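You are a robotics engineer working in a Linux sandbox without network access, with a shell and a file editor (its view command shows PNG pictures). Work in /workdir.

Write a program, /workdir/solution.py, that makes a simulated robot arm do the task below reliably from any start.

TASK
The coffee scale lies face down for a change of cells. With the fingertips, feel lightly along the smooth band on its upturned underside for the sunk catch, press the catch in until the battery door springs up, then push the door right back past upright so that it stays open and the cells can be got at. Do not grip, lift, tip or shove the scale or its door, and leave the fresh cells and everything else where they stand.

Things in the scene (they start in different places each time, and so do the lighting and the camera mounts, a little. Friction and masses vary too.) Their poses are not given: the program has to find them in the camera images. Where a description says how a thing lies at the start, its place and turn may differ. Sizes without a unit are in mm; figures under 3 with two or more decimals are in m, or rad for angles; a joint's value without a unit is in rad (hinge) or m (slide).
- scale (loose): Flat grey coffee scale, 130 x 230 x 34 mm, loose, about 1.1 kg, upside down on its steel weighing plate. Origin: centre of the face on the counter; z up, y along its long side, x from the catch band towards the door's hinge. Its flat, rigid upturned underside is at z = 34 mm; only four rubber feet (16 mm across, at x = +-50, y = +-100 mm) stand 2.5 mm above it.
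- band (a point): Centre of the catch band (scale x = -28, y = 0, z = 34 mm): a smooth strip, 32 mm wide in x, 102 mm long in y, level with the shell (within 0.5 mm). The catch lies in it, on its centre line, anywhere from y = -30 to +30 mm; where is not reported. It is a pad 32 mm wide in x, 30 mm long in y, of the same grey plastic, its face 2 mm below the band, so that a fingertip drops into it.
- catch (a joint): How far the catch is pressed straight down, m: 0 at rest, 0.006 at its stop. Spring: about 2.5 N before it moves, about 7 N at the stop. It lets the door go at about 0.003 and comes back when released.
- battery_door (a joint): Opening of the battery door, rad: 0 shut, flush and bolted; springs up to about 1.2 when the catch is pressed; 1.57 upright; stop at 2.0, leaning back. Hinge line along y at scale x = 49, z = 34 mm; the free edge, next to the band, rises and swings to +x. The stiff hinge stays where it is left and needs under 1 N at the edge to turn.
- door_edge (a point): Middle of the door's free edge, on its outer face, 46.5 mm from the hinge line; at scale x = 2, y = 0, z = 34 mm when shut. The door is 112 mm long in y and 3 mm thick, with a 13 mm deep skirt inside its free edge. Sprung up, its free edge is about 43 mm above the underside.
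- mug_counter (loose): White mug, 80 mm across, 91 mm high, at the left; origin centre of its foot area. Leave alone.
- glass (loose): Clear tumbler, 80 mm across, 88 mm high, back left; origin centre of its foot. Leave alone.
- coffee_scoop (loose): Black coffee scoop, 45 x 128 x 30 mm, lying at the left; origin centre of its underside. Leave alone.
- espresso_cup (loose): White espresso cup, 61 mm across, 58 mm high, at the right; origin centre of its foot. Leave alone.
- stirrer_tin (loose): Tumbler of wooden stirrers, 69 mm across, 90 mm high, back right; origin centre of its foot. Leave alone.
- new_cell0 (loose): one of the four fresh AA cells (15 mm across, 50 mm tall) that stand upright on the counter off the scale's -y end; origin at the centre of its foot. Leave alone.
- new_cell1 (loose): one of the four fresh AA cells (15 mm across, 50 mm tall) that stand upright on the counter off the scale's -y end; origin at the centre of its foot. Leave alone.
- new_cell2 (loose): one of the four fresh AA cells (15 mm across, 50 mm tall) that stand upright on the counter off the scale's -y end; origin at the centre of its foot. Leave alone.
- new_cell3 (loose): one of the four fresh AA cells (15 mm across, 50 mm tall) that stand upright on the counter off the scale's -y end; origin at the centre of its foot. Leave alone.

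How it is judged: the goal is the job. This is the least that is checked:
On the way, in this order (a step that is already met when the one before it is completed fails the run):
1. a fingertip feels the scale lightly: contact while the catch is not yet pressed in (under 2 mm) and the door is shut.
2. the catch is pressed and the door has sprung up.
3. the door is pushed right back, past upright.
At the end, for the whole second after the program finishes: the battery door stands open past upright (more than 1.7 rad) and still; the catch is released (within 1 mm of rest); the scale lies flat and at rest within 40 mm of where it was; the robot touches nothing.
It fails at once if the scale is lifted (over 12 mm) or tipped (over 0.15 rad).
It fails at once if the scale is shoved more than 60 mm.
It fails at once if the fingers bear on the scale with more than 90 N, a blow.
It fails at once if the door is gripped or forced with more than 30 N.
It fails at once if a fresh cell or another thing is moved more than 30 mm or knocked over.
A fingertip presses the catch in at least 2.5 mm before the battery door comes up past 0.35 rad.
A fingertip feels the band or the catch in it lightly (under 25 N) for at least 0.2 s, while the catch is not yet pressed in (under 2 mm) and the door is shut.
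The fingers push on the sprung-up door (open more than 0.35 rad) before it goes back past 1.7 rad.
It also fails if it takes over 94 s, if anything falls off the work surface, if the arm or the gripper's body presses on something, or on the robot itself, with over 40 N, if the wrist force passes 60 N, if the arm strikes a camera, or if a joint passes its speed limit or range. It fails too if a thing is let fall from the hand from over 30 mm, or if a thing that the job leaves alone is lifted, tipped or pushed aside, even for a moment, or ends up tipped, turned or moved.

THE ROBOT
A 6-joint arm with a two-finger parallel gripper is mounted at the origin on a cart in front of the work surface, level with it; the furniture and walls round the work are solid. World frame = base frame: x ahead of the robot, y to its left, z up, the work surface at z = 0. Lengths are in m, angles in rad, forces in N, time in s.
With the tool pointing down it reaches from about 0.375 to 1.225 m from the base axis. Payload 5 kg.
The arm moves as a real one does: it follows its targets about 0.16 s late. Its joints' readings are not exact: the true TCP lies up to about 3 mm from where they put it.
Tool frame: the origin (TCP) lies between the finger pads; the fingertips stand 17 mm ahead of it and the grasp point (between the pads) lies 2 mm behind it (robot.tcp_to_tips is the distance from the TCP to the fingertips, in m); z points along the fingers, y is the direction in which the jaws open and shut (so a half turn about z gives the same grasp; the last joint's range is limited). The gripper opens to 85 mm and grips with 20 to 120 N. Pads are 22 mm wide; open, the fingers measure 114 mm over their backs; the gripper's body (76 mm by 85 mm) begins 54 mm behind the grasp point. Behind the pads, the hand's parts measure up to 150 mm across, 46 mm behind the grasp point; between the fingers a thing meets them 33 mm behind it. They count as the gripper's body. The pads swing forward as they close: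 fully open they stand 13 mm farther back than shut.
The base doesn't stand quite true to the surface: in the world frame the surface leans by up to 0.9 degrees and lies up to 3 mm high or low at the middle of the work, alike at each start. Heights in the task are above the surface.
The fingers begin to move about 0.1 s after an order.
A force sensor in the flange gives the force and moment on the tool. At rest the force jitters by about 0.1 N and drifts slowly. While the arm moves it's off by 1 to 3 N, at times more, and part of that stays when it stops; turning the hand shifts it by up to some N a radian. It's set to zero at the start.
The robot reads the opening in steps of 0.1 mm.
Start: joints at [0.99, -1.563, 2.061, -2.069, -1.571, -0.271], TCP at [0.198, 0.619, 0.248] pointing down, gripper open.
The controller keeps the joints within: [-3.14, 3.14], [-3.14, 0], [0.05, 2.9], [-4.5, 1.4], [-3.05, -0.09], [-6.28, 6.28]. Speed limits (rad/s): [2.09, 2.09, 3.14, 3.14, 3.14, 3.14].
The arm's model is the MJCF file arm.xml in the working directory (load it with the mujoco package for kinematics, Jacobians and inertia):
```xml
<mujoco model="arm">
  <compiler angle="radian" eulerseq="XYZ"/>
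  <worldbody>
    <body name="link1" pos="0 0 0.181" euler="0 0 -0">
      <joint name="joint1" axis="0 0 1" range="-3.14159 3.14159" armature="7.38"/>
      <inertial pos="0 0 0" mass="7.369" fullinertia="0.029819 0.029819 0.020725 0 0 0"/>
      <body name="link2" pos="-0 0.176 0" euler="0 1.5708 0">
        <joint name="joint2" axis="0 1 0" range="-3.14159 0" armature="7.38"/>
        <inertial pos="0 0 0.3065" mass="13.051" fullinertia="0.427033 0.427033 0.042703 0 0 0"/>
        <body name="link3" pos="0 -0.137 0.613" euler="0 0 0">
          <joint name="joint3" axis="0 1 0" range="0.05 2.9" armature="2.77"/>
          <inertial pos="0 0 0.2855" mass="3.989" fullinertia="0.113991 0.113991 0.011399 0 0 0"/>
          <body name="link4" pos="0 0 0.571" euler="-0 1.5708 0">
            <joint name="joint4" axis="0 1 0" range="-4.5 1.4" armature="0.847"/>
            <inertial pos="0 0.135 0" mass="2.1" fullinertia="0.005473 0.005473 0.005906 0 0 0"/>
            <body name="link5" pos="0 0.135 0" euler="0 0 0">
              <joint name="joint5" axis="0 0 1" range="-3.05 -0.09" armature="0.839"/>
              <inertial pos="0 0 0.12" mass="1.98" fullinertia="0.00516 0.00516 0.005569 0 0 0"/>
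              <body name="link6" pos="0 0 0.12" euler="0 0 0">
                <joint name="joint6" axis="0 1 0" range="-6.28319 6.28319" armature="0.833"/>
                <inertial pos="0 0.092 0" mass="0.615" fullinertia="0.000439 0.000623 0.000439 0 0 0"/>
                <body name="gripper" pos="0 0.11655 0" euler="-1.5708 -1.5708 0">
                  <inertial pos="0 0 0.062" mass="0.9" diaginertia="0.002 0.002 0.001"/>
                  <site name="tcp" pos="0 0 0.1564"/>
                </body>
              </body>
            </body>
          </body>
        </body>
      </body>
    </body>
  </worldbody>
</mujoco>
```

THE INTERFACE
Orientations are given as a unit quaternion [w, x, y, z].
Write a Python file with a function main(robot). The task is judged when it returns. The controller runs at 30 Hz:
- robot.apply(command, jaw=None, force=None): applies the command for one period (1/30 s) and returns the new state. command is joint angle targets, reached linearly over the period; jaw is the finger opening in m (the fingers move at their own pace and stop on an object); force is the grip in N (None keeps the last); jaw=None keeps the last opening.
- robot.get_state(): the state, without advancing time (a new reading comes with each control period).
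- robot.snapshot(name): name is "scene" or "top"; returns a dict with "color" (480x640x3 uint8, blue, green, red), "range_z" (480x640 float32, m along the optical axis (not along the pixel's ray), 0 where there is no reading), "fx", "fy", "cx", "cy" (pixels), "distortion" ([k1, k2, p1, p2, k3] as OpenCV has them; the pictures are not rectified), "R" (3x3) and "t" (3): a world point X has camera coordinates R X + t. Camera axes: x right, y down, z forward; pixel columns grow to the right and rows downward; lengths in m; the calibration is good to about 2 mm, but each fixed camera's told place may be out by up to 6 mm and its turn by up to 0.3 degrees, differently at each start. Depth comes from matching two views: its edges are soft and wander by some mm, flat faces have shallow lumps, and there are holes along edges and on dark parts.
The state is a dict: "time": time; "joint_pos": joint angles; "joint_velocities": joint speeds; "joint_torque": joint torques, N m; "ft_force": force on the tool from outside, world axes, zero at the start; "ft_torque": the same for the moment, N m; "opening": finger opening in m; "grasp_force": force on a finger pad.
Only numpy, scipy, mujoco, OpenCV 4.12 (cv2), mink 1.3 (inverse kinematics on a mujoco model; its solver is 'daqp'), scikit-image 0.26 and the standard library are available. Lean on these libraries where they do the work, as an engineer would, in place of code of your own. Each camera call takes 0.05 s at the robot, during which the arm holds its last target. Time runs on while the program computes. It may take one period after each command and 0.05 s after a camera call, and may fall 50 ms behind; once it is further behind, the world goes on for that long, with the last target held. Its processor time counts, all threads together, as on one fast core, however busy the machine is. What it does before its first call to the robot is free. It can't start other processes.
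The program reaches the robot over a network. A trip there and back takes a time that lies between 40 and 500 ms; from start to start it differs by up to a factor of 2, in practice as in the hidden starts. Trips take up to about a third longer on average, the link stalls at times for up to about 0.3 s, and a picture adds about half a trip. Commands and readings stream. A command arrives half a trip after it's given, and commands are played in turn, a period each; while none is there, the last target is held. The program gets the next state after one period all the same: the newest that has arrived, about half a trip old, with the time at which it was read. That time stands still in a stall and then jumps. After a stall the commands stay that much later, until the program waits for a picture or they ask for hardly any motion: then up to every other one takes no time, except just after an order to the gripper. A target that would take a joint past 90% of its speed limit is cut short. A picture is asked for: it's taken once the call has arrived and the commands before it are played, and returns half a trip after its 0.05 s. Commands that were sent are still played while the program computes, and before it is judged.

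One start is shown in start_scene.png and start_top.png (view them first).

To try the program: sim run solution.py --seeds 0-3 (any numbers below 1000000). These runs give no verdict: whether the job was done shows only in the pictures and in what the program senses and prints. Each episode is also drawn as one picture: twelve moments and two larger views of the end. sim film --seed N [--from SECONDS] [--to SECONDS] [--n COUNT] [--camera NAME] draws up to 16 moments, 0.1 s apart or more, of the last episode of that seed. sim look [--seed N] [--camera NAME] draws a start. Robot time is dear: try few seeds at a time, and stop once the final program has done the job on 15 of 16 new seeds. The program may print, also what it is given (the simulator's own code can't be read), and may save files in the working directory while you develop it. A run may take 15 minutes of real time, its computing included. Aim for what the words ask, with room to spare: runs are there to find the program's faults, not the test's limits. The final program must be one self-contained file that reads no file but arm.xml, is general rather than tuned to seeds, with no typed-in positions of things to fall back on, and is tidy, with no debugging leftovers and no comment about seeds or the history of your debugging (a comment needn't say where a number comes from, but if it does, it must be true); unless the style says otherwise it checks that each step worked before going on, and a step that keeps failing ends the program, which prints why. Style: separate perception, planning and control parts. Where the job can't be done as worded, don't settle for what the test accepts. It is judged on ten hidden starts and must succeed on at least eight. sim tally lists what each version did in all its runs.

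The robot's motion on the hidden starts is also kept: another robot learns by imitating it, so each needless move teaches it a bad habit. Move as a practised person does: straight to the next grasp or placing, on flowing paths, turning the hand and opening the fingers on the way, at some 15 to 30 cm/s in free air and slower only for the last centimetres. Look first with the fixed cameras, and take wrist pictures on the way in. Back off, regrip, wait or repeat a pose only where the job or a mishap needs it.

View /workdir/start_scene.png

View /workdir/start_top.png

```bash
cd /workdir; ls -la; cat arm.xml | head -5; sim --help; sim run --help; sim film --help; sim look --help; nproc
```

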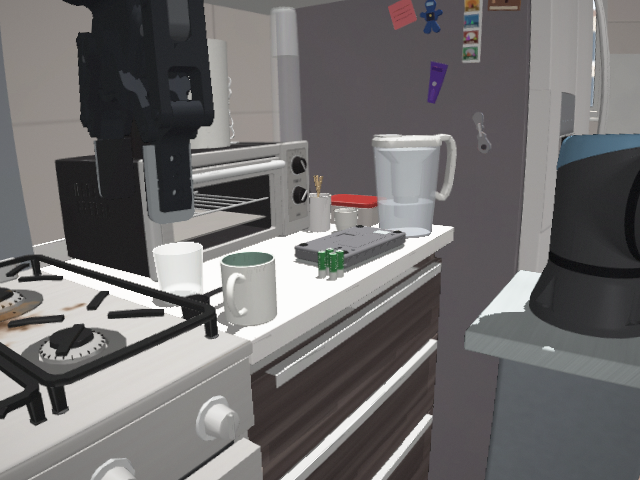

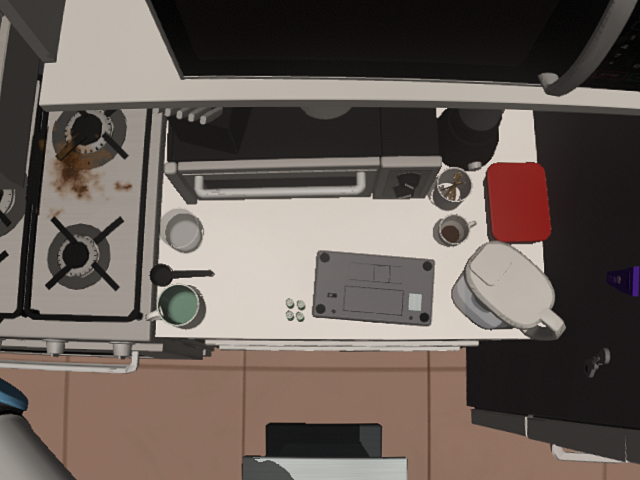

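```text
total 788
drwxr-xr-x  3 agent agent   4096 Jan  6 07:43 .
drwxr-xr-x 23 root  root    4096 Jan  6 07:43 ..
-rw-r--r--  1 agent agent   1916 Jan  1  1970 arm.xml
drwxr-xr-x  2 agent agent   4096 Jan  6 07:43 pics
-rw-r--r--  1 agent agent 395731 Jan  1  1970 start_scene.png
-rw-r--r--  1 agent agent 391683 Jan  1  1970 start_top.png
<mujoco model="arm">
  <compiler angle="radian" eulerseq="XYZ"/>
  <worldbody>
    <body name="link1" pos="0 0 0.181" euler="0 0 -0">
      <joint name="joint1" axis="0 0 1" range="-3.14159 3.14159" armature="7.38"/>
usage: sim [-h] {run,look,film,tally} ...

positional arguments:
  {run,look,film,tally}

options:
  -h, --help            show this help message and exit
usage: sim run [-h] [--seeds SEEDS] [--film] program

positional arguments:
  program

options:
  -h, --help     show this help message and exit
  --seeds SEEDS
  --film
usage: sim film [-h] [--seed SEED] [--from START] [--to STOP] [--n N]
                [--camera CAMERA]

options:
  -h, --help       show this help message and exit
  --seed SEED
  --from START
  --to STOP
  --n N
  --camera CAMERA
usage: sim look [-h] [--seed SEED] [--camera CAMERA]

options:
  -h, --help       show this help message and exit
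  --seed SEED
  --camera CAMERA
4
```

```bash
cd /workdir; mkdir -p data; cat > cap.py <<'E'
import pickle,time,os,numpy as np
def main(robot):
    s=robot.get_state()
    d={n:robot.snapshot(n) for n in ("top","scene")}
    d['top2']=robot.snapshot('top')
    d['s']=s
    n=len(os.listdir('data'))
    pickle.dump(d,open(f'data/cap{n}_{int(abs(d["top"]["t"][0])*1e6)}.pkl','wb'))
    print(s,robot.get_state()['time'],robot.tcp_to_tips,[a for a in dir(robot) if a[0]!='_'])
    for n in("top","scene"): print({k:v for k,v in d[n].items() if k not in('color','range_z')})
E
sim run cap.py --seeds 0-5; ls data pics
```

```text
seed 0: ran (2.01 s)
  peaks (forces smoothed over 0.04 s; joint_speed as a share of its limit): {'wrist_N': 0.03, 'joint_speed': 0.0}
  printed:
    {'time': 0.0, 'joint_pos': array([ 0.98999728, -1.56330123,  2.06120469, -2.06879909, -1.57080056,
           -0.27100649]), 'joint_velocities': array([ 0.00056021, -0.00023304, -0.00047643, -0.00072203,  0.00014895,
           -0.00019734]), 'joint_torque': array([ 3.61604931e-01, -4.33621590e+01, -4.11164647e+01, -4.09236717e+00,
           -1.56117085e-02,  4.08981912e-03]), 'ft_force': array([0., 0., 0.]), 'ft_torque': array([-3.74850963e-05, -5.27427280e-04,  3.19046247e-04]), 'grasp_force': 0.0, 'opening': 0.085408} 0.65 0.017 ['PlanningError', 'apply', 'get_state', 'snapshot', 'tcp_to_tips']
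    {'fx': 692.6277494929744, 'fy': 692.6277494929744, 'cx': 310.1627866344177, 'cy': 246.80044290470232, 'distortion': array([-0.23080176,  0.        ,  0.        ,  0.        ,  0.        ]), 'R': array([[ 2.61762418e-03, -9.99923958e-01, -1.20509809e-02],
           [-9.82811576e-01, -3.47912072e-04, -1.84611173e-01],
           [ 1.84592943e-01,  1.23270862e-02, -9.82737752e-01]]), 't': array([0.03000124, 0.54735896, 1.26331289])}
    {'fx': 501.49064820636977, 'fy': 501.49064820636977, 'cx': 305.72552628267186, 'cy': 244.38644734646783, 'distortion': array([-0.14008918,  0.        ,  0.        ,  0.        ,  0.        ]), 'R': array([[-0.82097764, -0.56968989, -0.03806756],
           [-0.10713218,  0.2191901 , -0.96978265],
           [ 0.56081941, -0.79209162, -0.24098229]]), 't': array([0.42336778, 0.09925704, 0.71651907])}
seed 1: ran (2.13 s)
  peaks (forces smoothed over 0.04 s; joint_speed as a share of its limit): {'wrist_N': 0.03, 'joint_speed': 0.0}
  printed:
    {'time': 0.0, 'joint_pos': array([ 0.9900004 , -1.56329837,  2.06120034, -2.06880219, -1.57079968,
           -0.27099825]), 'joint_velocities': array([ 2.12402148e-05,  1.46892260e-04, -3.61475657e-04, -4.30088400e-04,
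            1.64872868e-03,  4.82715174e-04]), 'joint_torque': array([ 3.63734259e-01, -4.33750351e+01, -4.11116049e+01, -4.09090894e+00,
           -4.76113115e-03,  9.30608833e-03]), 'ft_force': array([0., 0., 0.]), 'ft_torque': array([0.00611318, 0.00407522, 0.00230351]), 'grasp_force': 0.0, 'opening': 0.085408} 0.7583 0.017 ['PlanningError', 'apply', 'get_state', 'snapshot', 'tcp_to_tips']
    {'fx': 692.6277494929744, 'fy': 692.6277494929744, 'cx': 310.1627866344177, 'cy': 246.80044290470232, 'distortion': array([-0.23080176,  0.        ,  0.        ,  0.        ,  0.        ]), 'R': array([[-0.01907241, -0.99976022, -0.01075834],
           [-0.98686558,  0.02055066, -0.1602311 ],
           [ 0.16041377,  0.00756104, -0.9870209 ]]), 't': array([0.02419515, 0.51482612, 1.27203572])}
    {'fx': 501.49064820636977, 'fy': 501.49064820636977, 'cx': 305.72552628267186, 'cy': 244.38644734646783, 'distortion': array([-0.14008918,  0.        ,  0.        ,  0.        ,  0.        ]), 'R': array([[-0.80045321, -0.59913255, -0.01774375],
           [-0.13466751,  0.20860679, -0.96868357],
           [ 0.58407133, -0.77299637, -0.24766367]]), 't': array([0.46561723, 0.1073434 , 0.70990115])}
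seed 2: ran (2.02 s)
  peaks (forces smoothed over 0.04 s; joint_speed as a share of its limit): {'wrist_N': 0.03, 'joint_speed': 0.0}
  printed:
    {'time': 0.0, 'joint_pos': array([ 0.99000459, -1.56329826,  2.06120234, -2.06879938, -1.57080307,
           -0.27099575]), 'joint_velocities': array([-7.59527865e-05, -3.39721194e-04,  7.99703461e-04, -1.16444157e-04,
            1.27107717e-03, -7.70430450e-04]), 'joint_torque': array([ 3.61640206e-01, -4.33836905e+01, -4.11168485e+01, -4.09256292e+00,
           -1.47207305e-02, -6.91096089e-03]), 'ft_force': array([0., 0., 0.]), 'ft_torque': array([-9.38442808e-05,  8.88111799e-04,  6.69719292e-04]), 'grasp_force': 0.0, 'opening': 0.085408} 0.6583 0.017 ['PlanningError', 'apply', 'get_state', 'snapshot', 'tcp_to_tips']
    {'fx': 692.6277494929744, 'fy': 692.6277494929744, 'cx': 310.1627866344177, 'cy': 246.80044290470232, 'distortion': array([-0.23080176,  0.        ,  0.        ,  0.        ,  0.        ]), 'R': array([[-0.0289528 , -0.99932842, -0.02245963],
           [-0.98322973,  0.03251944, -0.17944857],
           [ 0.18005843,  0.01688744, -0.98351094]]), 't': array([0.03517077, 0.53114984, 1.29216564])}
    {'fx': 501.49064820636977, 'fy': 501.49064820636977, 'cx': 305.72552628267186, 'cy': 244.38644734646783, 'distortion': array([-0.14008918,  0.        ,  0.        ,  0.        ,  0.        ]), 'R': array([[-0.80803857, -0.58903898, -0.01033197],
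           [-0.14088524,  0.21023453, -0.96744653],
           [ 0.57203586, -0.78027849, -0.25286451]]), 't': array([0.42728732, 0.11187563, 0.71562766])}
seed 3: ran (2.18 s)
  peaks (forces smoothed over 0.04 s; joint_speed as a share of its limit): {'wrist_N': 0.03, 'joint_speed': 0.0}
  printed:
    {'time': 0.0, 'joint_pos': array([ 0.99000157, -1.56329882,  2.06119923, -2.06879974, -1.57079548,
           -0.27099989]), 'joint_velocities': array([-2.04306888e-04,  3.98917243e-04,  3.89370304e-04,  3.87019585e-05,
            6.44850288e-04, -5.87401710e-04]), 'joint_torque': array([ 3.53421870e-01, -4.33982324e+01, -4.11190606e+01, -4.08154675e+00,
           -1.00871594e-02, -1.24599283e-03]), 'ft_force': array([0., 0., 0.]), 'ft_torque': array([-0.00481257,  0.00075378,  0.00366874]), 'grasp_force': 0.0, 'opening': 0.085408} 0.7917 0.017 ['PlanningError', 'apply', 'get_state', 'snapshot', 'tcp_to_tips']
    {'fx': 692.6277494929744, 'fy': 692.6277494929744, 'cx': 310.1627866344177, 'cy': 246.80044290470232, 'distortion': array([-0.23080176,  0.        ,  0.        ,  0.        ,  0.        ]), 'R': array([[-0.01228582, -0.99973956, -0.01923178],
           [-0.98579841,  0.0153315 , -0.16723167],
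           [ 0.16748297,  0.01690408, -0.98573004]]), 't': array([0.02565132, 0.52935585, 1.29136335])}
    {'fx': 501.49064820636977, 'fy': 501.49064820636977, 'cx': 305.72552628267186, 'cy': 244.38644734646783, 'distortion': array([-0.14008918,  0.        ,  0.        ,  0.        ,  0.        ]), 'R': array([[-0.80173171, -0.5976053 ,  0.00970478],
           [-0.15114339,  0.18700703, -0.97066165],
           [ 0.57825768, -0.77967704, -0.24025356]]), 't': array([0.44298447, 0.13421194, 0.71637304])}
seed 4: ran (2.21 s)
  peaks (forces smoothed over 0.04 s; joint_speed as a share of its limit): {'wrist_N': 0.03, 'joint_speed': 0.0}
  printed:
    {'time': 0.0, 'joint_pos': array([ 0.99000113, -1.56329824,  2.06120146, -2.06879724, -1.57079903,
           -0.2710001 ]), 'joint_velocities': array([ 8.52847347e-05,  1.94060562e-04,  8.23880353e-05, -7.45546894e-04,
            4.39091225e-04, -1.19430239e-05]), 'joint_torque': array([ 3.59927775e-01, -4.33913091e+01, -4.11191046e+01, -4.08866900e+00,
           -2.35021567e-02, -5.21114674e-03]), 'ft_force': array([0., 0., 0.]), 'ft_torque': array([ 0.00085371, -0.00159673,  0.00747189]), 'grasp_force': 0.0, 'opening': 0.085408} 0.825 0.017 ['PlanningError', 'apply', 'get_state', 'snapshot', 'tcp_to_tips']
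    {'fx': 692.6277494929744, 'fy': 692.6277494929744, 'cx': 310.1627866344177, 'cy': 246.80044290470232, 'distortion': array([-0.23080176,  0.        ,  0.        ,  0.        ,  0.        ]), 'R': array([[-0.03250332, -0.99940809, -0.01126963],
           [-0.98195381,  0.03403344, -0.18603343],
           [ 0.18630686,  0.00501955, -0.98247878]]), 't': array([0.02725739, 0.54939934, 1.25432455])}
    {'fx': 501.49064820636977, 'fy': 501.49064820636977, 'cx': 305.72552628267186, 'cy': 244.38644734646783, 'distortion': array([-0.14008918,  0.        ,  0.        ,  0.        ,  0.        ]), 'R': array([[-0.80908257, -0.58767378, -0.00499239],
           [-0.15118808,  0.21634282, -0.96454028],
           [ 0.5679151 , -0.77963794, -0.26388847]]), 't': array([0.45066685, 0.11888225, 0.7307091 ])}
seed 5: ran (2.07 s)
  peaks (forces smoothed over 0.04 s; joint_speed as a share of its limit): {'wrist_N': 0.03, 'joint_speed': 0.0}
  printed:
    {'time': 0.0, 'joint_pos': array([ 0.99000181, -1.56330154,  2.06120065, -2.06880449, -1.57079843,
           -0.27100402]), 'joint_velocities': array([ 3.82250661e-04,  8.32054282e-04, -7.58993199e-05, -1.09328557e-03,
            1.03902854e-03, -2.09593481e-04]), 'joint_torque': array([ 3.60899034e-01, -4.34093056e+01, -4.11289396e+01, -4.08414325e+00,
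           -2.61375773e-02,  4.73358135e-03]), 'ft_force': array([0., 0., 0.]), 'ft_torque': array([-0.00719088, -0.00252911, -0.00061348]), 'grasp_force': 0.0, 'opening': 0.085408} 0.7083 0.017 ['PlanningError', 'apply', 'get_state', 'snapshot', 'tcp_to_tips']
    {'fx': 692.6277494929744, 'fy': 692.6277494929744, 'cx': 310.1627866344177, 'cy': 246.80044290470232, 'distortion': array([-0.23080176,  0.        ,  0.        ,  0.        ,  0.        ]), 'R': array([[-0.0195896 , -0.99971194, -0.01386677],
           [-0.98125334,  0.02188382, -0.1914758 ],
           [ 0.1917241 ,  0.00985588, -0.98139937]]), 't': array([0.02642866, 0.53694743, 1.28546646])}
    {'fx': 501.49064820636977, 'fy': 501.49064820636977, 'cx': 305.72552628267186, 'cy': 244.38644734646783, 'distortion': array([-0.14008918,  0.        ,  0.        ,  0.        ,  0.        ]), 'R': array([[-0.79897306, -0.60085069, -0.02490964],
           [-0.10936772,  0.18591165, -0.97646073],
           [ 0.5913381 , -0.77744151, -0.21425207]]), 't': array([0.46725806, 0.12452884, 0.71647629])}
6 run
data:
cap0_30001.pkl
cap1_35170.pkl
cap2_24195.pkl
cap3_25651.pkl
cap4_26428.pkl
cap5_27257.pkl

pics:
```

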